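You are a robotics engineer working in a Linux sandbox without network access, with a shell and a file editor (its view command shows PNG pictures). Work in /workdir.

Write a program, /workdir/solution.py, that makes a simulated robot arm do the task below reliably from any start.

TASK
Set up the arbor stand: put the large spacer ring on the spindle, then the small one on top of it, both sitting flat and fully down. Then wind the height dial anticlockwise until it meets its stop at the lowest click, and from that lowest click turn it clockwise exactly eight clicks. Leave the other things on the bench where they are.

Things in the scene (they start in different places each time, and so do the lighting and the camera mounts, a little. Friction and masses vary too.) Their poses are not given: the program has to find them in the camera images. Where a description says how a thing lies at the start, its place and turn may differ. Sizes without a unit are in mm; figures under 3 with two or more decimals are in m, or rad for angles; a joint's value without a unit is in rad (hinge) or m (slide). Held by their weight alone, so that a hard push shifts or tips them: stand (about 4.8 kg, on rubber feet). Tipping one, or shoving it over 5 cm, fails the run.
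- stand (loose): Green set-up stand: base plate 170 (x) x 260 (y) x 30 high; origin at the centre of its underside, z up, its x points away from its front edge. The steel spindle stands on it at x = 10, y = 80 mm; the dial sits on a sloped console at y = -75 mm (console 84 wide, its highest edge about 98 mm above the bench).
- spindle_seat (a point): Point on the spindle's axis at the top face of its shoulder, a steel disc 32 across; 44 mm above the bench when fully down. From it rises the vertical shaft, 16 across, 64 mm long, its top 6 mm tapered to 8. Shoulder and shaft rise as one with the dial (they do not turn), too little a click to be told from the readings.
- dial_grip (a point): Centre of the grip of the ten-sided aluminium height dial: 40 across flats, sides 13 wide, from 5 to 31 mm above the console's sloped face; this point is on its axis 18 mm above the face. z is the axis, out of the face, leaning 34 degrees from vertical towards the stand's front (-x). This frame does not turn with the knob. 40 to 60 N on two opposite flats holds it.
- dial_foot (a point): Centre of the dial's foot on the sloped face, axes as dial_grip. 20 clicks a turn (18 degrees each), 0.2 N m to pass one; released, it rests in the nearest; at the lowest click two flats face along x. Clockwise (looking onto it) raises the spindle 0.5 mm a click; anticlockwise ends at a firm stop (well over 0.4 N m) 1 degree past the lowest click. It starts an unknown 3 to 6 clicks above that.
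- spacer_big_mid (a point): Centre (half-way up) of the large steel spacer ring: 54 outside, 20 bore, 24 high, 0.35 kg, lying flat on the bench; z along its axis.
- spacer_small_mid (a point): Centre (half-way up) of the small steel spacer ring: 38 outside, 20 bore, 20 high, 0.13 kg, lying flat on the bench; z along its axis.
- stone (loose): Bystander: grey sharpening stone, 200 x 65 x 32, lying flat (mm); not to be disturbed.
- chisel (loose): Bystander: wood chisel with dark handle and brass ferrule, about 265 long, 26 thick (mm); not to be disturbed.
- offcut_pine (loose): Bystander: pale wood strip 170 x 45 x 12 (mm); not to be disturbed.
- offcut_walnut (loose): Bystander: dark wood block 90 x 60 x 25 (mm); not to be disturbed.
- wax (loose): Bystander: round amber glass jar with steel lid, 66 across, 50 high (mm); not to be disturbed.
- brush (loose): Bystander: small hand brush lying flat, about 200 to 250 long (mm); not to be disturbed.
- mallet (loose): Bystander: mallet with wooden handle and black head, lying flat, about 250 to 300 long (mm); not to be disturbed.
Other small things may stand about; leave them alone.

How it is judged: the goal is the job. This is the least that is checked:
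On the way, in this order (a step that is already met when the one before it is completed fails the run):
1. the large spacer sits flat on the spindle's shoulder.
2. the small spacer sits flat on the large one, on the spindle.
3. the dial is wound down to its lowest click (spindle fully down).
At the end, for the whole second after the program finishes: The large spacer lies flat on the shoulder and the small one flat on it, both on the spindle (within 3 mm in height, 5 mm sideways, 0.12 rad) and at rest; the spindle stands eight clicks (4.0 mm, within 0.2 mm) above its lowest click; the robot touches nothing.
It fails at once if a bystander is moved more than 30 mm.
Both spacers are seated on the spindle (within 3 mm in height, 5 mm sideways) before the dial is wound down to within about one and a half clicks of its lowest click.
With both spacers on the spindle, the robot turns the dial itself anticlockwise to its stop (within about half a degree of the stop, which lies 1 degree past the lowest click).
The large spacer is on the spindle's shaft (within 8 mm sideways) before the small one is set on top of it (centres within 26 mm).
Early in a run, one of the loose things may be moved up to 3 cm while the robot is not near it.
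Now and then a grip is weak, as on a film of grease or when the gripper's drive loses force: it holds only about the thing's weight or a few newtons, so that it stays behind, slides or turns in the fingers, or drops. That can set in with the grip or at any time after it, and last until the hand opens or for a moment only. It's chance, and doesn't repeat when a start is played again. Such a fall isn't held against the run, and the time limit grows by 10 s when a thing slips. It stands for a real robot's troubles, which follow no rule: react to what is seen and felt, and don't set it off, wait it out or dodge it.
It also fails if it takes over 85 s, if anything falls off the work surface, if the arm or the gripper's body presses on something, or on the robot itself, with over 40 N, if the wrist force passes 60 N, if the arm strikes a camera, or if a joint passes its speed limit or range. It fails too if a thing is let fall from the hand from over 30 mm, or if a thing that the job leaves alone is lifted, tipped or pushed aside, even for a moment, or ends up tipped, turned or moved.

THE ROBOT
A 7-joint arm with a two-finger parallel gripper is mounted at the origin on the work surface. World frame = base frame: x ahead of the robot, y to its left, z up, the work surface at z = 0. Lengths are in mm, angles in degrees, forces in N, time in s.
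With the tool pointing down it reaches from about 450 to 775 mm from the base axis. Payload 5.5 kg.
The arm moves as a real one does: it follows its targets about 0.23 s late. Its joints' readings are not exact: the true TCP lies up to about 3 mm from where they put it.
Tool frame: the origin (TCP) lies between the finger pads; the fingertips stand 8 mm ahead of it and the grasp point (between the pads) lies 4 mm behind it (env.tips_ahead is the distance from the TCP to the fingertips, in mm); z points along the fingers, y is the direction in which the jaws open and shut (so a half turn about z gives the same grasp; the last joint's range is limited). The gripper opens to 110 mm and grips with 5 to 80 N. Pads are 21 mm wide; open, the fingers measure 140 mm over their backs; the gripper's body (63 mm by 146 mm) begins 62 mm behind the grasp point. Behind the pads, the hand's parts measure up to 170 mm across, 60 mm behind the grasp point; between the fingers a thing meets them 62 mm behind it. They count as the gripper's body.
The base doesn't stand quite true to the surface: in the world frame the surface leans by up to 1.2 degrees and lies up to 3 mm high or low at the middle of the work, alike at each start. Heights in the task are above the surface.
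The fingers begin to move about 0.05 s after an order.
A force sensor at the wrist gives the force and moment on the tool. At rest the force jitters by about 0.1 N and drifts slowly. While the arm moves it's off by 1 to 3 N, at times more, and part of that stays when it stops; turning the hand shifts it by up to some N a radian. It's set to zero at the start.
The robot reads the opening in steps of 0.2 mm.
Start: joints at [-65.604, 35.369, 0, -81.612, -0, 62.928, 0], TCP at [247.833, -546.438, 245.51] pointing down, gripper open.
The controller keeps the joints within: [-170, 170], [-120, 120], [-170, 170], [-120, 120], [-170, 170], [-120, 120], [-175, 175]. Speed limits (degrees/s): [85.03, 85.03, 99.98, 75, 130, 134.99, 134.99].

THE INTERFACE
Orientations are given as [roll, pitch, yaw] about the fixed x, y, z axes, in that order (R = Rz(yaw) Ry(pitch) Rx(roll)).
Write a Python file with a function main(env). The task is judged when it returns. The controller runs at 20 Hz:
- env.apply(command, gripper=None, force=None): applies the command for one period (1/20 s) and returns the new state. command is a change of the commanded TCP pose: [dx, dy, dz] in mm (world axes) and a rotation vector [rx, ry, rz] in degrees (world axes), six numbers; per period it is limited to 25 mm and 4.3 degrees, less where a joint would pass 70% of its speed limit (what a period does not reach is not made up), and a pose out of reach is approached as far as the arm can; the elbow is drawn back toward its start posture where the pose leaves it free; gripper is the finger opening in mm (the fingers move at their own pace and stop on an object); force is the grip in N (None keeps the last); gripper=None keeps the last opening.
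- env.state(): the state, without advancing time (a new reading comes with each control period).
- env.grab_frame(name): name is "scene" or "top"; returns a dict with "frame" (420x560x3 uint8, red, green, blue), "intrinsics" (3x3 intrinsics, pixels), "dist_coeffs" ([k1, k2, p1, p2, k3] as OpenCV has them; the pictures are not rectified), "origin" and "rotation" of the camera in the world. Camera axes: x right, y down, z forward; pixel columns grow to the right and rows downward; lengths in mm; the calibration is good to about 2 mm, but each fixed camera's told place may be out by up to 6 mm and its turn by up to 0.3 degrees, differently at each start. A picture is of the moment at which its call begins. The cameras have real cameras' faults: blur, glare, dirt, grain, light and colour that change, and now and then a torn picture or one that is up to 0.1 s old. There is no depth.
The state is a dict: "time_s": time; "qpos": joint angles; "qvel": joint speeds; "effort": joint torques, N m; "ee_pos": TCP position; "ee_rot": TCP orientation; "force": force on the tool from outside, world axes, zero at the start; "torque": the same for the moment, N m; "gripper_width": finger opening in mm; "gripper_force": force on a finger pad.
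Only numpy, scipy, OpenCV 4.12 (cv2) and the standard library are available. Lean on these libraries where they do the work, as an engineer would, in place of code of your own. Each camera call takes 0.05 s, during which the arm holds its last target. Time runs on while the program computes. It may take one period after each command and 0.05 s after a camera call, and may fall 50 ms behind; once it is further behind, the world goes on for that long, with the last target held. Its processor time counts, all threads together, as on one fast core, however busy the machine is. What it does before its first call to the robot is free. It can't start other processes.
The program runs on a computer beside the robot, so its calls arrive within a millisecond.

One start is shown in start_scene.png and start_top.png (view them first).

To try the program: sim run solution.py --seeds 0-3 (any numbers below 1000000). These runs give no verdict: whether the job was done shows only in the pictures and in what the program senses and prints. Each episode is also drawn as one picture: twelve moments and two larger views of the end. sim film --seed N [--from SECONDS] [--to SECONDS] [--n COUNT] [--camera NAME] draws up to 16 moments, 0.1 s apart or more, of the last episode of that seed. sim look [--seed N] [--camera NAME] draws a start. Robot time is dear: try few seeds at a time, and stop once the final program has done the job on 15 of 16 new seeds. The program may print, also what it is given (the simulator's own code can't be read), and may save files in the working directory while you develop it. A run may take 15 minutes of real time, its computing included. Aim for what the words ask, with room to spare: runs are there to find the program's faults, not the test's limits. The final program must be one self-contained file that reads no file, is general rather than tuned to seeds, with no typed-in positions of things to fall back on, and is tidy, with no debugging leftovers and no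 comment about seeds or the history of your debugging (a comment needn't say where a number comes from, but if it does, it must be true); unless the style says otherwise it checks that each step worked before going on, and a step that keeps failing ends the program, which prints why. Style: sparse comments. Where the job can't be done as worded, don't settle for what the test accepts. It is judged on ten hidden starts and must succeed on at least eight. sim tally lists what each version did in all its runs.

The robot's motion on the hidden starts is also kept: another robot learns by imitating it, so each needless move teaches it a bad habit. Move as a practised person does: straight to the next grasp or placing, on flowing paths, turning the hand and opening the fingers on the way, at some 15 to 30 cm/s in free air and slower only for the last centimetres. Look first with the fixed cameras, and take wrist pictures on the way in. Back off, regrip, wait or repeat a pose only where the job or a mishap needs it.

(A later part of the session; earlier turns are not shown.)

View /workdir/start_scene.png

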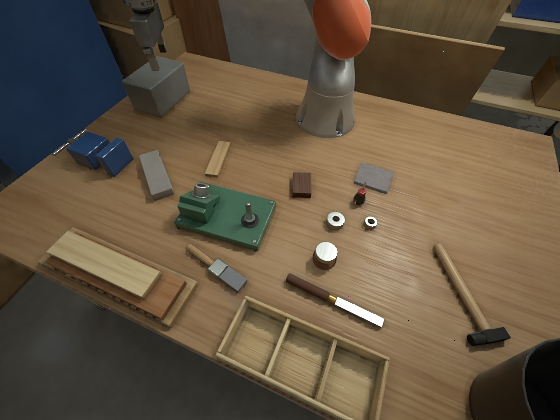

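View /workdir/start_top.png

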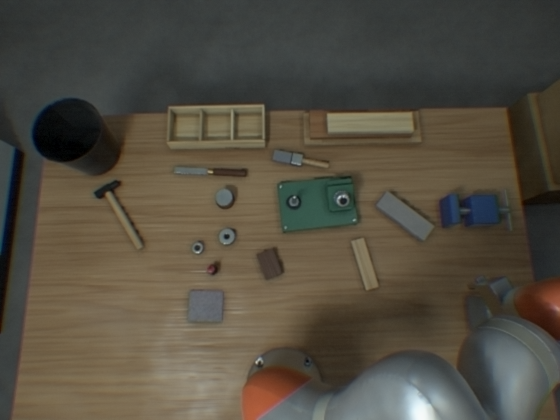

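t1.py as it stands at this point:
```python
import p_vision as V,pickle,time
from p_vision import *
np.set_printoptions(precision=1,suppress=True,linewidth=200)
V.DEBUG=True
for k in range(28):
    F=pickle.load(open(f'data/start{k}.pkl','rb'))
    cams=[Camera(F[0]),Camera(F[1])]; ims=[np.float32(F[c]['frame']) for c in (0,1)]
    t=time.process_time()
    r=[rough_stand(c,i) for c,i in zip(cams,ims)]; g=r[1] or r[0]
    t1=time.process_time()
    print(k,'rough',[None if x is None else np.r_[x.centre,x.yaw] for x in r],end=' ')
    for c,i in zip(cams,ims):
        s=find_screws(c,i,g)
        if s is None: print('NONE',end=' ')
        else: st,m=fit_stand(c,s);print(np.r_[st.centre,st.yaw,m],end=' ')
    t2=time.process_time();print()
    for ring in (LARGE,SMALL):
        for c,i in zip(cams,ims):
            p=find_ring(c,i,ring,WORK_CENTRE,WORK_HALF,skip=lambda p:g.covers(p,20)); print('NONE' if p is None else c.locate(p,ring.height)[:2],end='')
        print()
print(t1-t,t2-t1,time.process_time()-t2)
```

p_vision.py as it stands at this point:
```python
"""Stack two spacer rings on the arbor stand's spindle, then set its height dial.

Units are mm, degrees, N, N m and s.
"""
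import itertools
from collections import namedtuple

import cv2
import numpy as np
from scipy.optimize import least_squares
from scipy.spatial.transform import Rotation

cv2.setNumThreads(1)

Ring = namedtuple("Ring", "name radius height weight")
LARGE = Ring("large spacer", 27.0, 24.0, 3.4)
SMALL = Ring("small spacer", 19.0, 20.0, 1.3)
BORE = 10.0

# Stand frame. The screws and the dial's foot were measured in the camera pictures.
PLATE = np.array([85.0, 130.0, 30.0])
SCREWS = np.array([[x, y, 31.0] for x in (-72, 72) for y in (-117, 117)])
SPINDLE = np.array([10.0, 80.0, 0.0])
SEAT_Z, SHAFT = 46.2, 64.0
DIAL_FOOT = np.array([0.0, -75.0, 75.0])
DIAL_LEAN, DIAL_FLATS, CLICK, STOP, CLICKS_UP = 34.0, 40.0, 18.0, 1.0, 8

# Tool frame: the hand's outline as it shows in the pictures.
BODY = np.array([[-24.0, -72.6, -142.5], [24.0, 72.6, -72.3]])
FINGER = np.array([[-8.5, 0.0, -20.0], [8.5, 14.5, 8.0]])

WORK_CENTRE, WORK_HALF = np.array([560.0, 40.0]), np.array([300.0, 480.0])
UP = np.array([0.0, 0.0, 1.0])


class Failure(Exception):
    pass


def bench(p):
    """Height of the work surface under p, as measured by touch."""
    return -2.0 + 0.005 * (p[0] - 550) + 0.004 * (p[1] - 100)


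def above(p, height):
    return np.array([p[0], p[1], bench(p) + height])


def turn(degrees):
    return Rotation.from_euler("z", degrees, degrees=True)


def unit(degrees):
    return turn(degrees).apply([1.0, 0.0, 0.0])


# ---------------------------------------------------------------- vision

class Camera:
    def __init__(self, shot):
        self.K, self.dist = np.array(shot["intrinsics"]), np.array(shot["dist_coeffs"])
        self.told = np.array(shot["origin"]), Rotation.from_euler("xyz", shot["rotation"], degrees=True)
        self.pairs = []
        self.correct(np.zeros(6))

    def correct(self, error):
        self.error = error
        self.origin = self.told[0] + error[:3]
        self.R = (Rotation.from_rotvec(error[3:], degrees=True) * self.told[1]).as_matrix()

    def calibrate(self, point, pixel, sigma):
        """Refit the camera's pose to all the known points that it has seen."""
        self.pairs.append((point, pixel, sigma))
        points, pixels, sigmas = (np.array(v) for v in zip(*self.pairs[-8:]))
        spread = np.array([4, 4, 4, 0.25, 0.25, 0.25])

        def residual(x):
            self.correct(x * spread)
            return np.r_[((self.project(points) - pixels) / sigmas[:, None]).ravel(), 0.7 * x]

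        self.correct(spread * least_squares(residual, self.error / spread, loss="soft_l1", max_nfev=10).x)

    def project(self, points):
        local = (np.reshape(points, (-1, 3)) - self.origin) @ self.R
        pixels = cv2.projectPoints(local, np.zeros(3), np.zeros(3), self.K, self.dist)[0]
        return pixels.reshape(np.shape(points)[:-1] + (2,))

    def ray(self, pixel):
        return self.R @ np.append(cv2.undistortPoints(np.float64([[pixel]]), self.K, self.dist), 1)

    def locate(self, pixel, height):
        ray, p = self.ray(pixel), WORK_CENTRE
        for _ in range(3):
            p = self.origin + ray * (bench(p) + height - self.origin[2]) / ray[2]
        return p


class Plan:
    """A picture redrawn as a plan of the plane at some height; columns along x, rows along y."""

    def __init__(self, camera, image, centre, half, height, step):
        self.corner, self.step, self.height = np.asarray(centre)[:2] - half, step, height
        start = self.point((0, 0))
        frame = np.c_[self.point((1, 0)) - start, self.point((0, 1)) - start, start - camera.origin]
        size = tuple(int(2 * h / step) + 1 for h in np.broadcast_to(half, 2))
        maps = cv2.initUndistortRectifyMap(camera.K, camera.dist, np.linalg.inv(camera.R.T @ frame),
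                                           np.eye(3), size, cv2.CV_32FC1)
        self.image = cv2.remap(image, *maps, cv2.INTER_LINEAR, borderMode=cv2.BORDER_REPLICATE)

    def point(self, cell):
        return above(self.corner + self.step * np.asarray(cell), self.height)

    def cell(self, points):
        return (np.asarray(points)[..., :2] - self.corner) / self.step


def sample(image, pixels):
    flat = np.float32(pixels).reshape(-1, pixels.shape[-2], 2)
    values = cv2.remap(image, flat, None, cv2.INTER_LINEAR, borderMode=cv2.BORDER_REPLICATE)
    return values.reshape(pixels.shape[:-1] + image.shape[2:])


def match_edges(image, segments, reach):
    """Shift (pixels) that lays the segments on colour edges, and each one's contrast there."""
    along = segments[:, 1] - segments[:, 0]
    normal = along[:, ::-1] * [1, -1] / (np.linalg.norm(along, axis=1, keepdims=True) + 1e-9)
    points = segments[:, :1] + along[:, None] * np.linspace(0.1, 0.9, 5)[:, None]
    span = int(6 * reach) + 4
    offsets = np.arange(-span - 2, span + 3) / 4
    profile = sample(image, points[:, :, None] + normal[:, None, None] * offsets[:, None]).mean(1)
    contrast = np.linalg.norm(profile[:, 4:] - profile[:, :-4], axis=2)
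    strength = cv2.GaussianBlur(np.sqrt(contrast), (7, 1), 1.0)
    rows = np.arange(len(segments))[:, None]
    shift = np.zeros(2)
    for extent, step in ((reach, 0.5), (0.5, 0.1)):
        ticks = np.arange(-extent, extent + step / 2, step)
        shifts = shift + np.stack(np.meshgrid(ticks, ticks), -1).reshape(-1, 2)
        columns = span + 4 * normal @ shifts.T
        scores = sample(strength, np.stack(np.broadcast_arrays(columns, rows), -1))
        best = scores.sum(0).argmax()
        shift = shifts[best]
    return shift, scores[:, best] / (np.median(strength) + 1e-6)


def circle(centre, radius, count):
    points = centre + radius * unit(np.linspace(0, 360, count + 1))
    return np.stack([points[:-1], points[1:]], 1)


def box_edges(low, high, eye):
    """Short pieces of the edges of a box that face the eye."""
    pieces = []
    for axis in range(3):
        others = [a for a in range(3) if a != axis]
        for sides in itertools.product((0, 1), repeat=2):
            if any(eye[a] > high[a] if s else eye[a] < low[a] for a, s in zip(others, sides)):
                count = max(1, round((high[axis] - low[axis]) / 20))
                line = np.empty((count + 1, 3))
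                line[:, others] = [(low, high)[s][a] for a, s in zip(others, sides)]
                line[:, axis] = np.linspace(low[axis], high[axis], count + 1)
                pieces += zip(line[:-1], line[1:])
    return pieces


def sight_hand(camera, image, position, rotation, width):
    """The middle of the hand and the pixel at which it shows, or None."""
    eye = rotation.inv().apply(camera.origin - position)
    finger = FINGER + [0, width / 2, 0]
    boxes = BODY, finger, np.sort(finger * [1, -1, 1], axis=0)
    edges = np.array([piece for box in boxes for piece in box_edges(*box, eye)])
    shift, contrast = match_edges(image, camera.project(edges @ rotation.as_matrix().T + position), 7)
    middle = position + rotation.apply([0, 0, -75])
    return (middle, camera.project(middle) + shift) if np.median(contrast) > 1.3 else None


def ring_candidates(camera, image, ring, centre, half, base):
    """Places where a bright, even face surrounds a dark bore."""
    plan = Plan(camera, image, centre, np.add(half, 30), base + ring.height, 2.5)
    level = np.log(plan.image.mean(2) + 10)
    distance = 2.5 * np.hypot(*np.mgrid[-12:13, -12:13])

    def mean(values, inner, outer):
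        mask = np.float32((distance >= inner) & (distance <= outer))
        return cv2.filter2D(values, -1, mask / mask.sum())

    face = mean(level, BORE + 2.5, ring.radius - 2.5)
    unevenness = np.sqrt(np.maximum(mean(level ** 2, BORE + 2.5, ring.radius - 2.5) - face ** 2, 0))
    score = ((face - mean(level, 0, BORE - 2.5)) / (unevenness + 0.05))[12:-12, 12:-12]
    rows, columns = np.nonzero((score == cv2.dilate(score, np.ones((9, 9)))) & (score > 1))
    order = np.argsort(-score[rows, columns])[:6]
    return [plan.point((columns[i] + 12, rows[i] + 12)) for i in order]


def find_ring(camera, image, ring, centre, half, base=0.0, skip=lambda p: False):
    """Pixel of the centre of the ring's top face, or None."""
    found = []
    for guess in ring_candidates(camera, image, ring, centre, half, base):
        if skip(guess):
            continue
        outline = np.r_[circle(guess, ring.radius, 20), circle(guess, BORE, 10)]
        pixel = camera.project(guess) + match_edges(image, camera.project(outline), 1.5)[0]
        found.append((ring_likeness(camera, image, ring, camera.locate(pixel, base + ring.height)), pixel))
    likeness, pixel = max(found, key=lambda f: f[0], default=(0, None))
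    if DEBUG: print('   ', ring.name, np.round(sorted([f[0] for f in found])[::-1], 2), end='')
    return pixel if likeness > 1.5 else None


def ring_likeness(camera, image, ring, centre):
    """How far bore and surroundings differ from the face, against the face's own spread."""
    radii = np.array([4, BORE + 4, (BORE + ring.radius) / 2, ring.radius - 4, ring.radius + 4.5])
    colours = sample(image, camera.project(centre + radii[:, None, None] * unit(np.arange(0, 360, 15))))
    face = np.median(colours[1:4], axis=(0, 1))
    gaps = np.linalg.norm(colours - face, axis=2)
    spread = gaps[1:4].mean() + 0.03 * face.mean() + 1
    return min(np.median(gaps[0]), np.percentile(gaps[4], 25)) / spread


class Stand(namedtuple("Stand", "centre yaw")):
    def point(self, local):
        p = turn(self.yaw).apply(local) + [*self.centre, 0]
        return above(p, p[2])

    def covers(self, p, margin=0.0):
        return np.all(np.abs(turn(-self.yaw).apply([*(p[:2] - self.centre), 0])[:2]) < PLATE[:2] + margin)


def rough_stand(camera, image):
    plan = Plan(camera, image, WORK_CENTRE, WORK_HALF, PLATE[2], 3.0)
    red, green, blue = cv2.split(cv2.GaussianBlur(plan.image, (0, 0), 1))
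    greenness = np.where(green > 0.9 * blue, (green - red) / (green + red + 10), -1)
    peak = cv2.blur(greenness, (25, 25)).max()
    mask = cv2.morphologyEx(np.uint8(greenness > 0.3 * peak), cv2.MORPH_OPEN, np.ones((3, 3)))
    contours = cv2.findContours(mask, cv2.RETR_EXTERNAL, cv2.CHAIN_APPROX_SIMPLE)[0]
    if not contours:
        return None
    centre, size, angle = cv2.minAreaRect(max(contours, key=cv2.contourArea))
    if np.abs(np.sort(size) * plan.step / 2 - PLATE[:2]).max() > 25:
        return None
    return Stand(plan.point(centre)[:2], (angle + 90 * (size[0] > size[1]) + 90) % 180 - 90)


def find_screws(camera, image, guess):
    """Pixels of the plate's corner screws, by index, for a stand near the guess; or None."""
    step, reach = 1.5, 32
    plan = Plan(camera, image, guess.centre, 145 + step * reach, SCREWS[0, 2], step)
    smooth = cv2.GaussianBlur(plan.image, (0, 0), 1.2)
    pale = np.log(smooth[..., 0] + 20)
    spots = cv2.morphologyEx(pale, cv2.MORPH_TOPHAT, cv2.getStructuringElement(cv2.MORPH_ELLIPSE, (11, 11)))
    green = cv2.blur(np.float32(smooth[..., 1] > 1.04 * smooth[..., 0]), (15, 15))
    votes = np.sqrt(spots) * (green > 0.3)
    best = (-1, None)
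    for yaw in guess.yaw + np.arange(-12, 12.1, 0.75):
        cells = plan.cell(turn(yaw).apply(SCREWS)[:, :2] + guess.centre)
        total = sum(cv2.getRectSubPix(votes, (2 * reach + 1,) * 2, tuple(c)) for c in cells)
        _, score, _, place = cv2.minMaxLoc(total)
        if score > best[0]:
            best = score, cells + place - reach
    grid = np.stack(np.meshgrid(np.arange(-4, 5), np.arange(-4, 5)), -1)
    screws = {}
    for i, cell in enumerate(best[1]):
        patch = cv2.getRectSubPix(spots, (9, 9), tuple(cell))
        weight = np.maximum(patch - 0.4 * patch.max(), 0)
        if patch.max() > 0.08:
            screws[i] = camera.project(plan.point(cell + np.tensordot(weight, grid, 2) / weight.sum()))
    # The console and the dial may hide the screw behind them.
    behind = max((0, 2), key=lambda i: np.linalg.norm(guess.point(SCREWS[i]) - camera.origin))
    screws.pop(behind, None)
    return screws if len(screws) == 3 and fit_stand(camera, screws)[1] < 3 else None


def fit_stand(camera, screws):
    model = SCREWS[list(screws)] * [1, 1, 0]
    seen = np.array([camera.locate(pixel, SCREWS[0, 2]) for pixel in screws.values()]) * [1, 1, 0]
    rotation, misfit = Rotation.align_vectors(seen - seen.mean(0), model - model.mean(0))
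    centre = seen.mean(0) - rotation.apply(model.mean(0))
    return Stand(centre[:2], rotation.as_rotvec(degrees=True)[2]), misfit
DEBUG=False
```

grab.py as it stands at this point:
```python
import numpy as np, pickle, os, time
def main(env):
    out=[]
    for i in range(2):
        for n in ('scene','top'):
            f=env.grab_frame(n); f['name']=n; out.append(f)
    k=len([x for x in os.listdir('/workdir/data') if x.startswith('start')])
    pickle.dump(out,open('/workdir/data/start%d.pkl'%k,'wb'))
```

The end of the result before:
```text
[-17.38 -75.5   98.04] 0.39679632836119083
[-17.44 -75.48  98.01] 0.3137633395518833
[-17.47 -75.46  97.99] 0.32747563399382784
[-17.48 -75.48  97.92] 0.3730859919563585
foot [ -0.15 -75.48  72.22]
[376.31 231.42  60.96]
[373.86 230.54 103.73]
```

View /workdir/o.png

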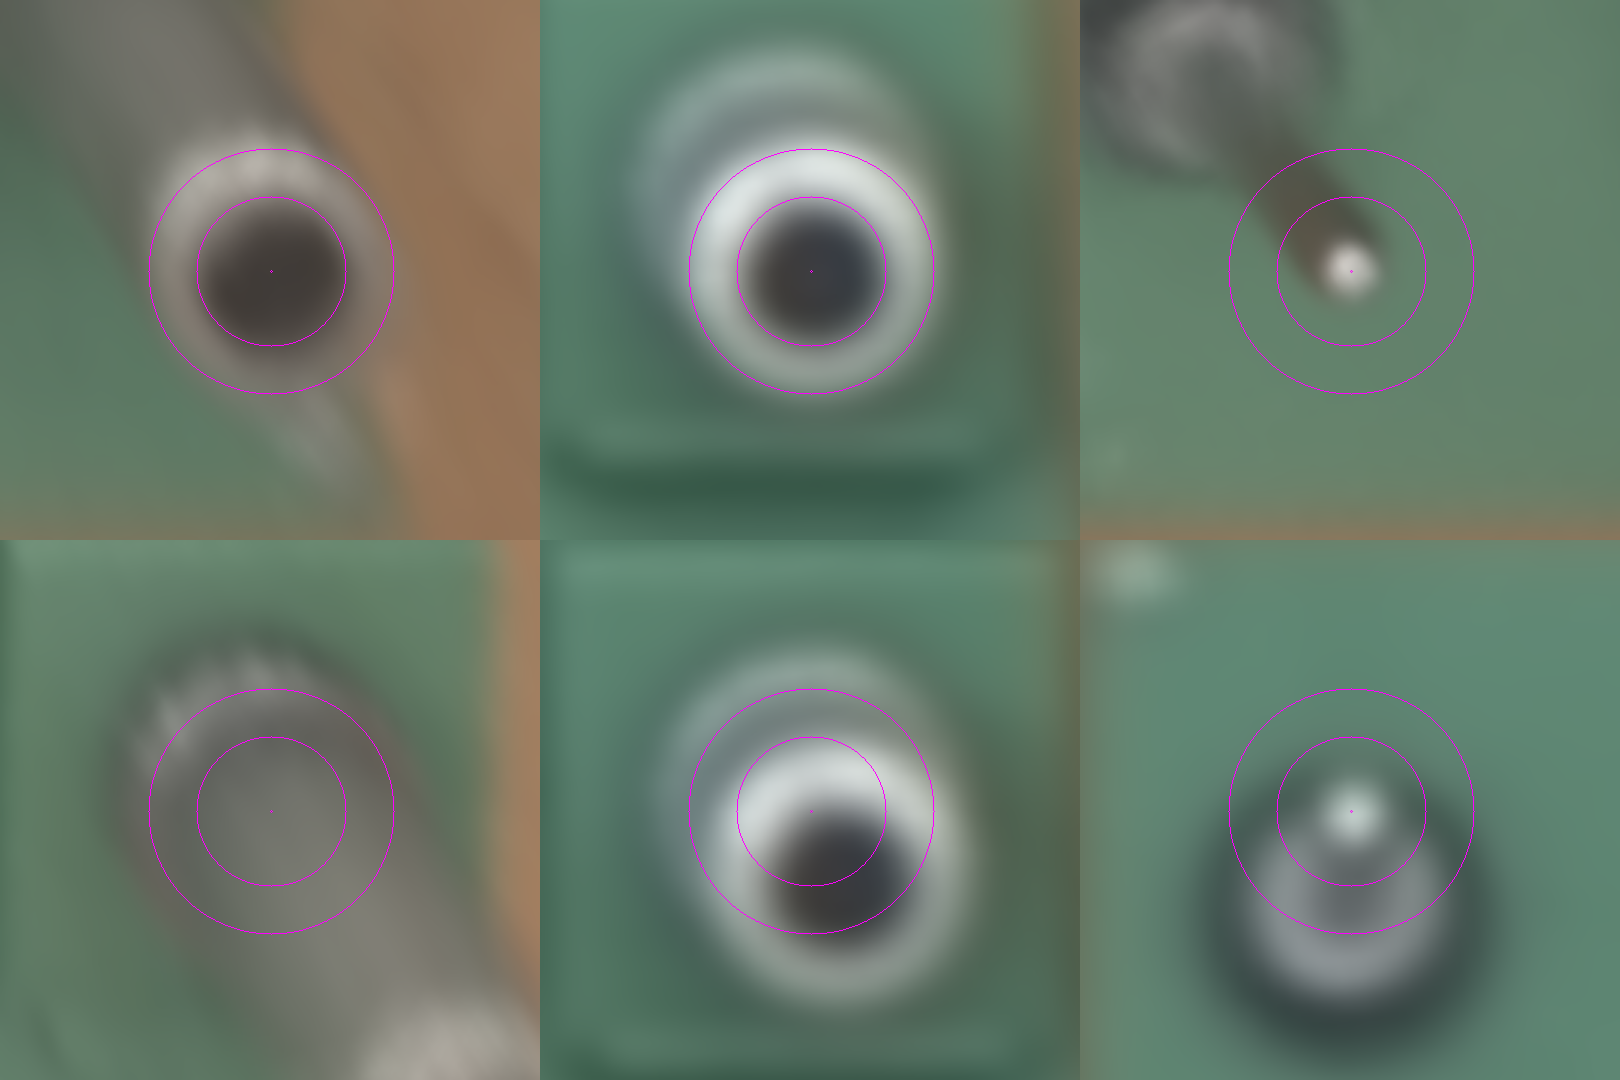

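```bash
cd /workdir; cat > t3.py <<'E'
from p_vision import *
import pickle
np.set_printoptions(precision=1,suppress=True,linewidth=200)
o=[]
for k in range(28):
    F=pickle.load(open(f'data/start{k}.pkl','rb'))
    c=Camera(F[1]);g=rough_stand(c,np.float32(F[1]['frame']))
    ax=(turn(g.yaw)*Rotation.from_euler('y',-34,degrees=True)).apply(UP)
    foot=g.point([0,-75,72]);r=[]
    for h in (16,70):
        d=np.linalg.norm(foot+ax*(h+275.5)-[0,0,360]);r+=[d,np.degrees(np.arccos((d*d-420**2-400**2)/(2*420*400)))]
    o.append([k,*g.centre,g.yaw,*r])
o=np.array(o);print(o[o[:,4].argsort()])
log,fr=pickle.load(open('data/ex1.pkl','rb'))
def fk(q):
    T=np.eye(4)
    for a,ax,d in zip(q*[1,1,1,-1,1,1,1],'zyzyzyz',[0,360,0,420,0,400,0]):
        M=np.eye(4);M[:3,:3]=Rotation.from_euler(ax,a,degrees=True).as_matrix();M[2,3]=d;T=T@M
    return T[:3,3]+275.5*T[:3,2]
for s,_ in fr: print(fk(s['qpos'])-s['ee_pos'])
E
python3 t3.py
```

```text
[[  10.   497.1 -167.5  -11.8  386.6  123.8  355.4  128.7]
 [  23.   545.3  -91.   -10.3  398.6  121.9  365.8  127.1]
 [   9.   523.2  -51.3    6.7  400.5  121.6  371.1  126.3]
 [  17.   558.7 -103.5  -10.3  415.4  119.2  382.9  124.4]
 [  15.   585.   -29.2  -11.7  418.9  118.6  385.9  123.9]
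 [   6.   556.6  -86.7   -3.   421.7  118.2  390.3  123.2]
 [  21.   549.3 -153.   -10.6  426.6  117.4  394.9  122.5]
 [   2.   579.2  -81.5  -10.3  427.4  117.2  394.7  122.5]
 [  18.   562.8 -100.8   -4.1  430.4  116.7  399.1  121.8]
 [  24.   534.5 -141.5    0.   432.8  116.3  404.2  121. ]
 [  19.   582.7  -99.1  -11.   435.   116.   402.3  121.3]
 [   7.   569.6 -114.8   -6.9  436.2  115.8  404.4  121. ]
 [  12.   602.   -32.2   -8.1  440.7  115.   407.9  120.4]
 [  22.   595.5  -59.1   -7.4  441.6  114.9  409.   120.2]
 [  11.   559.1 -160.2   -9.   442.   114.8  410.9  119.9]
 [   0.   565.4 -187.3  -12.2  453.9  112.8  422.5  118. ]
 [   4.   592.4 -133.8  -10.1  458.1  112.1  426.1  117.4]
 [   1.   562.8 -154.7    2.   469.   110.3  441.2  115. ]
 [   5.   608.9 -111.1   -5.7  473.4  109.5  441.8  114.8]
 [  26.   609.5 -116.5   -6.8  473.8  109.5  442.1  114.8]
 [  27.   618.2  -81.8   -4.3  475.2  109.2  443.3  114.6]
 [  25.   606.5 -135.5    0.   493.4  106.1  463.8  111.2]
 [   3.   622.4  -12.6   11.3  494.1  105.9  464.6  111. ]
 [  13.   632.3 -113.7   -6.3  494.8  105.8  463.1  111.3]
 [  16.   600.7 -196.3   -3.8  507.7  103.5  478.7  108.6]
 [  20.   637.7  -62.1   12.5  525.7  100.3  498.   105.3]
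 [  14.   638.2 -153.9    8.7  552.2   95.4  526.   100.2]
 [   8.   655.  -163.6    6.3  565.    92.9  538.    98. ]]
[-0. -0.  0.]
[ 0. -0.  0.]
[ 0. -0.  0.]
[ 0. -0.  0.]
[ 0. -0.  0.]
[ 0. -0.  0.]
[ 0. -0.  0.]
```

```bash
cd /workdir; python3 - <<'E'
t=open('p_vision.py').read()
t=t.replace("DEBUG=False\n","")
t=t.replace("""    if DEBUG: print('   ', ring.name, np.round(sorted([f[0] for f in found])[::-1], 2), end='')\n""","")
t=t.replace("[0.0, -75.0, 75.0]","[0.0, -75.0, 72.0]").replace("import namedtuple","import deque, namedtuple")
t=t.replace('''def unit(degrees):
    return turn(degrees).apply([1.0, 0.0, 0.0])
''','''def unit(degrees):
    a = np.radians(degrees)
    return np.stack([np.cos(a), np.sin(a), 0 * a], -1)


def bearing(v):
    return np.degrees(np.arctan2(v[1], v[0]))


def downward(yaw):
    return Rotation.from_euler("xyz", [180, 0, yaw], degrees=True)
''')
t=t.replace('''def find_ring(camera, image, ring, centre, half, base=0.0, skip=lambda p: False):
    """Pixel of the centre of the ring's top face, or None."""
    found = []
    for guess in ring_candidates(camera, image, ring, centre, half, base):
        if skip(guess):
            continue
''','''def find_rings(camera, image, ring, centre, half, base=0.0, count=2):
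    """Likeness and pixel of the centre of the top face for what may be the ring, best first."""
    found = []
    for guess in ring_candidates(camera, image, ring, centre, half, base)[:count]:
''')
t=t.replace('''    likeness, pixel = max(found, key=lambda f: f[0], default=(0, None))
    return pixel if likeness > 1.5 else None
''','''    return sorted((f for f in found if f[0] > 1.2), key=lambda f: -f[0])
''').replace("np.argsort(-score[rows, columns])[:6]","np.argsort(-score[rows, columns])")
t=t.replace('''Ring = namedtuple("Ring", "name radius height weight")
LARGE = Ring("large spacer", 27.0, 24.0, 3.4)
SMALL = Ring("small spacer", 19.0, 20.0, 1.3)''','''Ring = namedtuple("Ring", "name radius height")
LARGE = Ring("large spacer", 27.0, 24.0)
SMALL = Ring("small spacer", 19.0, 20.0)''')
t=t.replace('''UP = np.array([0.0, 0.0, 1.0])
''','''UP = np.array([0.0, 0.0, 1.0])

# The elbow's limit keeps the wrist at least 411 mm from the shoulder.
SHOULDER, WRIST_TO_TCP, SENSOR_TO_TCP, WRIST_MIN = 360 * UP, 275.5, 150.0, 417.0
PERIOD, FAST, CRUISE_Z = 0.05, 280.0, 150.0
RING_GRIP, DIAL_GRIP, STOP_TORQUE = 22.0, 50.0, 0.42
''')
t+='''

def clear_yaw(camera, image, ring, top, preferred):
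    """Hand yaw near the preferred one that keeps fingers and body off the ring's neighbours."""
    plan = Plan(camera, image, top, 120.0, top[2] - bench(top) - 5, 2.0)
    colour = np.log(cv2.GaussianBlur(plan.image, (0, 0), 1) + 10)
    colour -= np.median(colour[::3, ::3], axis=(0, 1))
    tint = np.linalg.norm(colour - colour.mean(2, keepdims=True), axis=2)
    clutter = np.clip(np.maximum(tint / 0.1, np.abs(colour.mean(2)) / 0.3) - 0.7, 0, 1)
    yaws = preferred + np.arange(-90, 91, 10)
    cost = 0.06 * np.abs(yaws - preferred) / 90
    for near, far, half, weight in ((10, 27, 14, 1.0), (27, 37, 20, 0.4), (37, 65, 32, 0.15)):
        out, side = np.meshgrid(ring.radius + np.linspace(near, far, 8), np.linspace(-half, half, 9))
        out, side = np.r_[out, -out].reshape(-1, 1), np.r_[side, side].reshape(-1, 1)
        points = top + out * unit(yaws + 90)[:, None] + side * unit(yaws)[:, None]
        cost += weight * sample(clutter, plan.cell(points)).mean(1)
    return yaws[cost.argmin()]
'''
open('p_vision.py','w').write(t)
E
cat > p_task.py <<'E'


class Scene:
    """What the cameras have seen, kept as pixels so that it gains from each recalibration."""

    def __init__(self, env):
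        self.env, self.cameras = env, {}
        self.rings, self.screws = {}, None
        for _ in range(4):
            if self.survey():
                return
        raise Failure("the stand and both spacers were not found in the pictures")

    def picture(self, name):
        shot = self.env.grab_frame(name)
        if name not in self.cameras:
            self.cameras[name] = Camera(shot)
        return self.cameras[name], np.float32(shot["frame"])

    def survey(self):
        top, side = self.picture("top"), self.picture("scene")
        self.camera, self.image = side
        rough = rough_stand(*top) or rough_stand(*side)
        self.screws = rough and find_screws(*side, rough)
        if not self.screws:
            return False
        self.ties = []
        for ring in LARGE, SMALL:
            pair = self.search(ring, top, side, 25, lambda p: not rough.covers(p, 15))
            if not pair:
                return False
            self.rings[ring] = pair[1], 0.0
            self.ties.append((*pair, ring.height))
        return np.linalg.norm(self.ring_top(LARGE) - self.ring_top(SMALL)) > 40

    def search(self, ring, top, side, half, allowed):
        """The ring's pixels in the top and the scene picture, or None."""
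        pairs = []
        for likeness, pixel in find_rings(*top, ring, WORK_CENTRE, WORK_HALF, count=6):
            p = top[0].locate(pixel, ring.height)
            if allowed(p):
                pairs += [(likeness * other, (pixel, match)) for other, match in find_rings(*side, ring, p, half)]
        return max(pairs, key=lambda pair: pair[0], default=(0, None))[1]

    def look(self):
        """Take a picture and calibrate the scene camera on the hand in it."""
        state = self.env.state()
        _, self.image = self.picture("scene")
        rotation = Rotation.from_euler("xyz", state["ee_rot"], degrees=True)
        seen = sight_hand(self.camera, self.image, state["ee_pos"], rotation, state["gripper_width"])
        if seen:
            moving = np.abs(state["qvel"]).max() > 3
            log("hand", state["ee_pos"], seen[1] - self.camera.project(seen[0]), moving)
            self.camera.calibrate(*seen, 0.6 if moving else 0.25)
        else: log("no hand")

    def track_ring(self, ring):
        base = self.rings[ring][1]
        others = [self.ring_top(other) for other in self.rings if other != ring]
        for _, pixel in find_rings(self.camera, self.image, ring, self.ring_top(ring), 40, base):
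            p = self.camera.locate(pixel, base + ring.height)
            if all(np.linalg.norm(p - other) > 20 for other in others):
                self.rings[ring] = pixel, base
                log("ring", _, p)
                return True
        return False

    def track_stand(self):
        screws = find_screws(self.camera, self.image, self.stand())
        self.screws = screws or self.screws
        log("stand", bool(screws), self.stand())
        return bool(screws)

    def relocate(self, ring):
        """Find a fallen ring and the height of what it lies on, with both cameras."""
        top, side = self.picture("top"), self.picture("scene")
        _, self.image = side
        for top_pixel, side_pixel, height in self.ties:
            top[0].calibrate(self.camera.locate(side_pixel, height), top_pixel, 0.3)
        stand = self.stand()
        taken = [stand.point(SPINDLE), stand.point(DIAL_FOOT)] + [self.ring_top(r) for r in self.rings if r != ring]
        pair = self.search(ring, top, side, 55, lambda p: min(np.linalg.norm((p - q)[:2]) for q in taken) > 30)
        if not pair:
            return False
        bases = np.arange(0.0, 60.0)
        gaps = [np.linalg.norm(top[0].locate(pair[0], b + ring.height) - side[0].locate(pair[1], b + ring.height))
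                for b in bases]
        base = bases[np.argmin(gaps)]
        log("relocated", base, min(gaps))
        self.rings[ring] = pair[1], min((0.0, PLATE[2], base), key=lambda b: abs(b - base) > 6)
        return min(gaps) < 8

    def shows_seated(self, ring, seat):
        """Whether the rim of the ring's top face shows where it belongs on the spindle."""
        centre = self.stand().point(SPINDLE + UP * (seat + ring.height))
        shift, contrast = match_edges(self.image, self.camera.project(circle(centre, ring.radius, 20)), 3)
        log("seated?", shift, np.median(contrast))
        return np.linalg.norm(shift) < 1.7 and np.median(contrast) > 1.4

    def ring_top(self, ring):
        pixel, base = self.rings[ring]
        return self.camera.locate(pixel, base + ring.height)

    def stand(self):
        return fit_stand(self.camera, self.screws)[0]


# ---------------------------------------------------------------- motion

def wrist(position, rotation):
    return position - WRIST_TO_TCP * rotation.apply(UP) - SHOULDER


def within_reach(position, rotation):
    """Lean the hand about the TCP as far as the elbow's limit needs."""
    for _ in range(2):
        w = wrist(position, rotation)
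        lack = WRIST_MIN - np.linalg.norm(w)
        if lack > 0:
            axis = np.cross(w / np.linalg.norm(w), rotation.apply(UP))
            rotation = Rotation.from_rotvec(axis * lack / (WRIST_TO_TCP * (axis @ axis))) * rotation
    return rotation


class Arm:
    """Leads the TCP along straight legs; a moving average rounds their corners."""

    SMOOTH = np.hanning(11)[1:-1] / np.hanning(11).sum()

    def __init__(self, env):
        self.env, self.forces = env, deque(maxlen=6)
        self.opening, self.grip = None, None
        self.read(env.state())
        self.sent = self.position, self.rotation
        self.halt()
        self.tare()

    def read(self, state):
        self.position = np.array(state["ee_pos"])
        self.rotation = Rotation.from_euler("xyz", state["ee_rot"], degrees=True)
        self.width, self.squeeze = state["gripper_width"], state["gripper_force"]
        self.forces.append(np.r_[state["force"], state["torque"]])

    def tare(self):
        self.zero = np.mean(self.forces, 0)

    @property
    def force(self):
        return (self.forces[-1] - self.zero)[:3]

    @property
    def moment(self):
        """About the TCP."""
        return (self.forces[-1] - self.zero)[3:] - np.cross(SENSOR_TO_TCP / 1000 * self.rotation.apply(UP), self.force)

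    def halt(self):
        """Drop what is left of the motion and stay where the hand is."""
        self.goal, self.aim = self.position.copy(), self.rotation
        self.trail = np.tile(np.r_[self.goal, self.aim.as_quat()], (len(self.SMOOTH), 1))

    def shift(self, offset):
        """Move the whole path at once."""
        self.goal = self.goal + offset
        self.trail[:, :3] += offset

    def give_way(self, force, gain, slack):
        size = np.linalg.norm(force)
        if size > slack:
            self.shift(force / size * min(gain * (size - slack), 10.0) * PERIOD)

    def tick(self):
        quat = self.aim.as_quat()
        self.trail = np.vstack([self.trail[1:], np.r_[self.goal, quat * np.sign(quat @ self.trail[-1, 3:])]])
        pose = self.SMOOTH @ self.trail
        rotation = within_reach(pose[:3], Rotation.from_quat(pose[3:]))
        step, spin = pose[:3] - self.sent[0], (rotation * self.sent[1].inv()).as_rotvec(degrees=True)
        step *= min(1, 16 / (np.linalg.norm(step) + 1e-9))
        spin *= min(1, 4 / (np.linalg.norm(spin) + 1e-9))
        self.sent = self.sent[0] + step, Rotation.from_rotvec(spin, degrees=True) * self.sent[1]
        self.read(self.env.apply([*step, *spin], self.opening, self.grip))

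    def glide(self, position=None, rotation=None, speed=FAST, spin=60.0, watch=None):
        """Lead on to a pose, the hand trailing behind. False if watch() halted it."""
        offset = np.zeros(3) if position is None else position - self.goal
        start = self.aim
        swing = np.zeros(3) if rotation is None else (rotation * start.inv()).as_rotvec(degrees=True)
        count = max(1, round(max(np.linalg.norm(offset) / speed, np.linalg.norm(swing) / spin) / PERIOD))
        for i in range(1, count + 1):
            self.goal = self.goal + offset / count
            self.aim = Rotation.from_rotvec(swing * i / count, degrees=True) * start
            if not self.wait(1, watch):
                return False
        return True

    def wait(self, count, watch=None):
        for _ in range(count):
            self.tick()
            if watch and watch():
                self.halt()
                return False
        return True

    def arrive(self, watch=None, distance=0.8, angle=0.8):
        """Let the hand catch up with the lead. False if watch() halted it."""
        for _ in range(24):
            aim = within_reach(self.goal, self.aim)
            if (np.linalg.norm(self.goal - self.position) < distance
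                    and np.degrees((aim * self.rotation.inv()).magnitude()) < angle):
                return True
            if not self.wait(1, watch):
                return False
        # The controller does not make up for a step that it had to cut short.
        log("RESYNC", self.goal - self.position)
        self.sent = self.position, self.rotation
        return self.wait(12, watch)

    def close(self, opening, grip):
        self.opening, self.grip = opening, grip
        self.wait(3)
        for _ in range(20):
            before = self.width
            self.tick()
            if abs(self.width - before) < 0.3:
                break


# ---------------------------------------------------------------- spacers

class Stacker:
    """Takes one ring from where it lies to its seat on the spindle."""

    def __init__(self, arm, scene, ring, seat):
        self.arm, self.scene, self.ring, self.seat = arm, scene, ring, seat
        self.across = 2 * ring.radius

    def run(self):
        trouble = None
        for _ in range(5):
            trouble = self.pick() or self.place()
            if not trouble:
                del self.scene.rings[self.ring]
                return
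            print(f"{self.ring.name}: {trouble}")
            if self.recover():
                del self.scene.rings[self.ring]
                return
        raise Failure(f"the {self.ring.name} could not be seated: {trouble}")

    def lost(self):
        return self.arm.width < self.across - 4

    def choose_yaw(self):
        scene = self.scene
        top = scene.ring_top(self.ring)
        facing = 180 + bearing(scene.camera.origin - (top + scene.stand().point(SPINDLE)) / 2)
        self.yaw = clear_yaw(scene.camera, scene.image, self.ring, top, facing)
        log("yaw", self.yaw, facing)

    def approach(self):
        """Come over the ring, looking at it and at the hand on the way."""
        arm, scene, ring = self.arm, self.scene, self.ring
        self.choose_yaw()
        arm.opening = self.across + 18
        over = above(scene.ring_top(ring), CRUISE_Z)
        if np.linalg.norm(over - arm.goal) > 550:
            # Swing round the base in an arc.
            start, yaw = arm.goal, arm.aim.as_euler("xyz", degrees=True)[2] % 360
            for u in np.linspace(0.1, 0.7, 7):
                radius = (1 - u) * np.hypot(*start[:2]) + u * np.hypot(*over[:2])
                point = radius * unit((1 - u) * bearing(start) + u * bearing(over))
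                arm.glide(point + UP * ((1 - u) * start[2] + u * over[2]), downward(yaw + u * (self.yaw - yaw)))
            scene.look()
            scene.track_ring(ring)
            self.choose_yaw()
            over = above(scene.ring_top(ring), CRUISE_Z)
        if np.linalg.norm((over - arm.goal)[:2]) > 40:
            arm.glide(over, downward(self.yaw))
            scene.look()
            scene.track_ring(ring)
        top = scene.ring_top(ring)
        arm.glide(top + 50 * UP, downward(self.yaw), speed=180)
        for _ in range(4):
            scene.look()
            if scene.track_ring(ring):
                break
            arm.wait(3)
        else:
            return False
        if np.linalg.norm(scene.ring_top(ring) - top) > 8:
            self.choose_yaw()
            arm.glide(scene.ring_top(ring) + 50 * UP, downward(self.yaw), speed=120)
        return True

    def pick(self):
        arm, scene, ring = self.arm, self.scene, self.ring
        if not self.approach():
            return "it is not where it was"
        top = scene.ring_top(ring)
        self.drop = (10.0 if scene.rings[ring][1] else 6.0) + arm.env.tips_ahead
        self.source = top + UP * (self.drop - ring.height)
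        arm.tare()

        def bumped():
            return arm.force[2] > 8

        if not (arm.glide(top + 18 * UP, speed=130, watch=bumped) and arm.glide(self.source, speed=70, watch=bumped)
                and arm.arrive(bumped, distance=2.5)):
            return "the fingers met something on the way down"
        arm.close(self.across - 12, RING_GRIP)
        log("closed", arm.width, arm.squeeze, arm.force)
        if abs(arm.width - self.across) > 3:
            return "the fingers did not close on it"
        scene.look()
        along = unit(self.yaw)
        self.held = along * (along @ (scene.ring_top(ring) - arm.position)) - self.drop * UP
        log("held", self.held, scene.ring_top(ring) - arm.position)
        return None

    def place(self):
        arm, scene = self.arm, self.scene
        arm.glide(arm.goal + 10 * UP, speed=100)
        scene.track_stand()
        tip = scene.stand().point(SPINDLE + UP * (SEAT_Z + SHAFT)) - self.held
        hover = tip + 26 * UP
        if not (arm.glide(np.r_[arm.goal[:2], hover[2]], speed=220, watch=self.lost)
                and arm.glide(hover, watch=self.lost) and arm.glide(tip + 12 * UP, speed=35, watch=self.lost)):
            return "it slipped from the fingers"
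        scene.look()
        scene.track_stand()
        tip = scene.stand().point(SPINDLE + UP * (SEAT_Z + SHAFT)) - self.held
        arm.glide(tip + 6 * UP, speed=30)
        seated_z = tip[2] - SHAFT + self.seat - SEAT_Z
        arm.tare()
        for _ in range(4):
            self.lower(tip[2], seated_z)
            log("contact", arm.position - tip, arm.position[2] - seated_z, arm.force, arm.moment, arm.width)
            if self.lost():
                return "it slipped from the fingers"
            if arm.position[2] < seated_z + 22:
                return self.release(abs(arm.position[2] - seated_z) < 3.5)
            self.sidestep()
        self.put_back()
        return "it would not go on the spindle"

    def lower(self, tip_z, seated_z):
        """Go down over the spindle, yielding sideways, until something bears the ring."""
        arm = self.arm

        def stopped():
            arm.give_way(arm.force * [1, 1, 0], 0.25, 3.0)
            return arm.force[2] > 4.5 or self.lost()

        for z, speed in ((tip_z - 7, 22), (seated_z + 4, 90), (seated_z - 8, 9)):
            if z < arm.goal[2] and not arm.glide(np.r_[arm.goal[:2], z], speed=speed, watch=stopped):
                return
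        arm.arrive(stopped)

    def sidestep(self):
        """Bring the bore nearer to where the spindle's tip was felt."""
        arm = self.arm
        arm.shift(0.3 * UP)
        force, moment = arm.force, arm.moment
        if np.hypot(*force[:2]) > 0.4 * force[2]:
            step = 2.5 * force * [1, 1, 0] / np.hypot(*force[:2])
        else:
            lever = 1000 * moment + self.drop * np.cross(UP, force)
            touch = (np.cross(UP, lever) / force[2] - self.held) * [1, 1, 0]
            step = 6 * touch / np.linalg.norm(touch)
        log("sidestep", step)
        arm.glide(arm.goal + 3 * UP, speed=30)
        arm.glide(arm.goal + step, speed=30)
        arm.wait(3)

    def release(self, felt_seated):
        arm, scene = self.arm, self.scene
        arm.shift(0.5 * UP)
        arm.opening = self.across + 18
        arm.wait(3)
        scene.look()
        arm.glide(above(arm.goal, CRUISE_Z), speed=220)
        if felt_seated:
            scene.shows_seated(self.ring, self.seat)
            return None
        return "it was not felt to reach its seat"

    def put_back(self):
        """Set the ring down where it came from, which also levels it."""
        arm = self.arm
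        arm.glide(arm.goal + 30 * UP, speed=150)
        arm.glide(np.r_[self.source[:2], arm.goal[2]], watch=self.lost)
        arm.glide(self.source + 25 * UP, speed=180, watch=self.lost)
        arm.grip = 8.0
        arm.glide(self.source, speed=25, watch=lambda: self.lost() or arm.force[2] > 25)
        arm.arrive(lambda: arm.force[2] > 25)

    def recover(self):
        """Let go and find the ring again. True if it has come to rest on its seat."""
        arm, scene, ring = self.arm, self.scene, self.ring
        arm.opening = self.across + 18
        arm.wait(3)
        top = scene.ring_top(ring)
        if np.linalg.norm((arm.goal - top)[:2]) < 30:
            arm.glide(np.r_[arm.goal[:2], max(arm.goal[2], top[2] + 50)], speed=180)
            arm.arrive(distance=5)
            scene.look()
            if scene.track_ring(ring):
                return False
        arm.glide(above(arm.goal, CRUISE_Z + 20), speed=220)
        arm.arrive(distance=5)
        scene.look()
        if scene.shows_seated(ring, self.seat):
            return True
        # Clear the top camera's view.
        for swing in (-40, -25):
            arm.glide(above(560 * unit(max(bearing(arm.goal) + swing, -60)), 220))
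            arm.arrive(distance=20, angle=5)
            if scene.relocate(ring) or scene.relocate(ring):
                scene.track_stand()
                return False
        raise Failure(f"the {ring.name} was not found lying flat after it got away")


# ---------------------------------------------------------------- dial

class Dial:
    """Hand angles are about the dial's axis, anticlockwise; a notch is such an angle in clicks."""

    def __init__(self, arm, scene):
        self.arm, self.scene = arm, scene
        stand = scene.stand()
        self.frame = turn(stand.yaw) * Rotation.from_euler("y", -DIAL_LEAN, degrees=True)
        self.axis = self.frame.apply(UP)
        self.plan_grip()

    def grip_point(self):
        return self.scene.stand().point(DIAL_FOOT) + (18 + abs(self.lean) / 8) * self.axis

    def pose(self, angle):
        return self.frame * Rotation.from_euler("xyz", [180, self.lean, angle], degrees=True)

    def plan_grip(self):
        """Lean the hand about its jaw axis only as far as the elbow needs for a long stroke."""
        notches = np.arange(2, 17)
        for self.lean in np.arange(0.0, -29.0, -2.0):
            point = self.grip_point()
            fits = [n for n in notches if all(np.linalg.norm(wrist(point, self.pose(n * CLICK + d))) > WRIST_MIN + 3
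                                              for d in (-2, 5))]
            if len(fits) >= 8 and fits[-1] - fits[0] < len(fits):
                self.low, self.high = fits[0], fits[-1]
                log("dial plan", self.lean, self.low, self.high)
                return
        raise Failure("the dial is out of the arm's reach")

    def angle(self):
        jaw = (self.frame.inv() * self.arm.rotation).apply([0, 1, 0])
        return (bearing(jaw) + 90) % 360

    def torque(self):
        return self.arm.moment @ self.axis

    def run(self):
        self.approach()
        fewest = 3
        for _ in range(4):
            self.take_hold()
            if self.wind_down(fewest) and self.wind_up():
                self.let_go()
                return
            print("dial: the grip slipped; counting again from the stop")
            fewest = 0
            self.reset_hand(np.clip(round(self.angle() / CLICK), self.low, self.high - 5))
        self.let_go()
        raise Failure("the dial kept slipping in the fingers")

    def approach(self):
        arm = self.arm
        self.notch = min(self.high - 7, max(self.low + 5, 8))
        arm.opening = DIAL_FLATS + 26
        arm.glide(self.grip_point() + 58 * self.axis, self.pose(self.notch * CLICK), speed=220)
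        arm.glide(self.grip_point() + 30 * self.axis, speed=80)
        self.scene.look()
        arm.tare()

        def bumped():
            return np.linalg.norm(arm.force) > 10

        if not (arm.glide(self.grip_point(), speed=55, watch=bumped) and arm.arrive(bumped, distance=1.5, angle=1.5)):
            self.let_go()
            raise Failure("the fingers met something on the way to the dial")

    def pinch(self):
        """Close lightly and centre the hand on the dial."""
        arm = self.arm
        arm.opening = DIAL_FLATS + 10
        arm.wait(2)
        arm.tare()
        arm.opening, arm.grip = DIAL_FLATS - 10, 8.0
        jaw = arm.rotation.apply([0, 1, 0])
        widths = deque([np.inf], maxlen=3)
        for _ in range(40):
            arm.tick()
            push = arm.force @ jaw
            arm.give_way(push * jaw, 0.8 if arm.width > DIAL_FLATS + 3 else 0.3, 1.0)
            widths.append(arm.width)
            log("pinch", arm.width, arm.squeeze, push, self.torque())
            if np.ptp(widths) < 0.3 and abs(push) < 3:
                break

    def take_hold(self):
        """Grip two flats; if the fingers land on corners, the flats lie one click further."""
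        for step in (1, -1, 1, -1):
            self.pinch()
            if abs(self.arm.width - DIAL_FLATS) < 1.0:
                self.arm.grip = DIAL_GRIP
                self.arm.wait(2, self.comply)
                return
            self.reset_hand(self.notch + step)
        self.let_go()
        raise Failure("the fingers found no flats on the dial")

    def reset_hand(self, notch):
        arm = self.arm
        arm.opening = DIAL_FLATS + 10
        arm.wait(2)
        arm.glide(rotation=self.pose(notch * CLICK), spin=70)
        arm.arrive(distance=2, angle=3)
        self.notch = notch

    def comply(self):
        self.arm.give_way(self.arm.force, 0.12, 2.5)

    def slipped(self):
        self.comply()
        return abs(self.arm.width - DIAL_FLATS) > 1.2

    def wind_down(self, fewest):
        """Turn to the stop, slowing at each notch that may be the lowest. False after a slip."""
        arm = self.arm

        def blocked():
            return self.slipped() or self.torque() < -STOP_TORQUE

        # At the lowest click the flats lie under the jaws at odd notches only.
        notch = self.notch + fewest + (self.notch + fewest + 1) % 2
        for _ in range(9):
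            if notch > self.high:
                back = 2 * ((self.notch - self.low) // 2)
                arm.glide(rotation=self.pose(self.notch * CLICK))
                arm.arrive()
                self.reset_hand(self.notch - back)
                self.take_hold()
                notch = self.notch + 1 + self.notch % 2
            near = max(notch * CLICK - 3, self.notch * CLICK)
            if not (arm.glide(rotation=self.pose(near), watch=blocked)
                    and arm.glide(rotation=self.pose(notch * CLICK + 5), spin=12, watch=blocked)
                    and arm.wait(3, blocked)):
                log("stop", self.angle(), notch * CLICK, self.torque(), arm.width)
                self.notch = notch
                return self.torque() < -STOP_TORQUE and abs(self.angle() - notch * CLICK - STOP) < 5
            self.notch, notch = notch, notch + 2
        self.let_go()
        raise Failure("the dial's stop was not felt")

    def wind_up(self):
        """Turn eight clicks from the lowest. False after a slip."""
        arm, left = self.arm, CLICKS_UP
        arm.wait(1, self.comply)
        while True:
            stroke = min(left, self.notch - self.low)
            self.notch, left = self.notch - stroke, left - stroke
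            if not (arm.glide(rotation=self.pose(self.notch * CLICK), spin=65, watch=self.slipped)
                    and arm.arrive(self.slipped, distance=2, angle=1.5)):
                return False
            if not left:
                return True
            notch = self.notch + left + left % 2
            self.reset_hand(notch)
            self.take_hold()
            if self.notch != notch:
                return False

    def let_go(self):
        arm = self.arm
        arm.opening = DIAL_FLATS + 26
        arm.wait(3)
        arm.glide(arm.goal + 55 * self.axis, speed=150)
        arm.arrive(distance=3, angle=3)


def main(env):
    try:
        arm, scene = Arm(env), Scene(env)
        Stacker(arm, scene, LARGE, SEAT_Z).run()
        Stacker(arm, scene, SMALL, SEAT_Z + LARGE.height).run()
        Dial(arm, scene).run()
        print("done: both spacers seated, dial eight clicks above its lowest")
    except Failure as why:
        print(f"stopped: {why}")
E
cat > p_dev.py <<'E'


_env=None
def log(*a):
    print('%.2f'%_env.state()['time_s'],*[np.round(x,2) if isinstance(x,(float,np.ndarray)) else x for x in a])
class Rec:
    def __init__(s,env): s.e=env;s.tips_ahead=env.tips_ahead;s.log=[];s.fr=[]
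    def state(s): return s.e.state()
    def apply(s,c,g=None,f=None):
        r=s.e.apply(c,g,f);s.log.append(dict(r,cmd=c,g=g,f=f));return r
    def grab_frame(s,n):
        st=s.e.state();r=s.e.grab_frame(n);s.fr.append((n,st,r));return r
_main=main
def main(env):
    global _env
    import pickle,os
    np.set_printoptions(suppress=True,precision=2,linewidth=200)
    _env=env;r=Rec(env)
    try: _main(r)
    finally:
        k=len([x for x in os.listdir('/workdir/data') if x.startswith('run')]);print('saved run',k)
        pickle.dump((r.log,r.fr),open('/workdir/data/run%d.pkl'%k,'wb'))
E
cat > mk.sh <<'E'
cat p_vision.py p_task.py p_dev.py > dev.py
E
cat > t1.py <<'E'
import dev,pickle,time
from dev import *
dev.log=lambda *a:None
class E:
    def __init__(s,k): s.F=pickle.load(open(f'data/start{k}.pkl','rb'));s.n=0
    def grab_frame(s,n): s.n+=1;return s.F[n=='top']
ims=[]
for k in range(28):
    e=E(k);t=time.process_time();sc=Scene(e);t=time.process_time()-t
    im=Plan(sc.camera,sc.image,[490,270],np.array([170,210]),15,1.6);o=im.image.copy();ys=[]
    t1=time.process_time()
    for r in LARGE,SMALL:
        ok=sc.track_ring(r);s=Stacker(None,sc,r,0);s.choose_yaw();p=sc.ring_top(r);ys.append((ok,round(s.yaw)))
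        for sg in (1,-1):
            q=np.array([p+sg*unit(s.yaw+90)*(r.radius+a)+unit(s.yaw)*b for a,b in ((9,-10),(9,10),(24,10),(24,-10))])
            cv2.polylines(o,[np.int32(im.cell(q))],True,(255,0,255))
    t2=time.process_time()
    d=Dial(None,sc)
    print(k,e.n,round(t,3),round(t2-t1,3),round(time.process_time()-t2,3),ys,d.lean,d.low,d.high);ims.append(o)
cv2.imwrite('o.png',np.vstack([np.hstack(ims[i:i+7]) for i in range(0,28,7)]).astype(np.uint8)[...,::-1])
E
sh mk.sh; python3 t1.py
```

View /workdir/o.png

```text
0 2 0.308 0.039 0.003 [(True, 172), (True, 187)] 0.0 2 16
1 2 0.284 0.037 0.003 [(True, 190), (True, 190)] 0.0 2 16
2 2 0.292 0.037 0.003 [(True, 184), (True, 193)] 0.0 2 16
3 2 0.284 0.052 0.004 [(True, 175), (True, 188)] 0.0 2 16
4 2 0.301 0.038 0.002 [(True, 147), (True, 157)] 0.0 2 16
5 2 0.297 0.038 0.003 [(True, 179), (True, 183)] 0.0 2 16
6 2 0.277 0.034 0.003 [(True, 195), (True, 180)] 0.0 2 16
7 2 0.286 0.04 0.003 [(True, 186), (True, 190)] 0.0 2 16
8 2 0.284 0.037 0.003 [(True, 176), (True, 157)] 0.0 2 16
9 2 0.277 0.035 0.01 [(True, 189), (True, 183)] -12.0 4 12
10 2 0.283 0.035 0.012 [(True, 198), (True, 192)] -16.0 5 12
11 2 0.285 0.038 0.003 [(True, 185), (True, 198)] 0.0 2 16
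12 2 0.282 0.037 0.002 [(True, 212), (True, 118)] 0.0 2 16
13 2 0.28 0.038 0.002 [(True, 175), (True, 205)] 0.0 2 16
14 2 0.282 0.038 0.003 [(True, 196), (True, 169)] 0.0 2 16
15 2 0.286 0.037 0.002 [(True, 188), (True, 174)] 0.0 2 16
16 2 0.283 0.037 0.003 [(True, 176), (True, 182)] 0.0 2 16
17 2 0.363 0.05 0.008 [(True, 191), (True, 183)] -4.0 6 13
18 2 0.331 0.038 0.003 [(True, 182), (True, 192)] 0.0 2 16
19 2 0.299 0.045 0.002 [(True, 202), (True, 185)] 0.0 2 16
20 2 0.295 0.037 0.004 [(True, 169), (True, 163)] 0.0 2 16
21 2 0.357 0.038 0.003 [(True, 152), (True, 136)] 0.0 2 16
22 2 0.306 0.037 0.003 [(True, 180), (True, 191)] 0.0 2 16
23 2 0.286 0.038 0.011 [(True, 150), (True, 195)] -14.0 6 13
24 2 0.353 0.038 0.003 [(True, 153), (True, 196)] 0.0 2 16
25 2 0.288 0.037 0.002 [(True, 214), (True, 219)] 0.0 2 16
26 2 0.293 0.044 0.003 [(True, 184), (True, 124)] 0.0 2 16
27 2 0.298 0.037 0.002 [(True, 185), (True, 189)] 0.0 2 16
```

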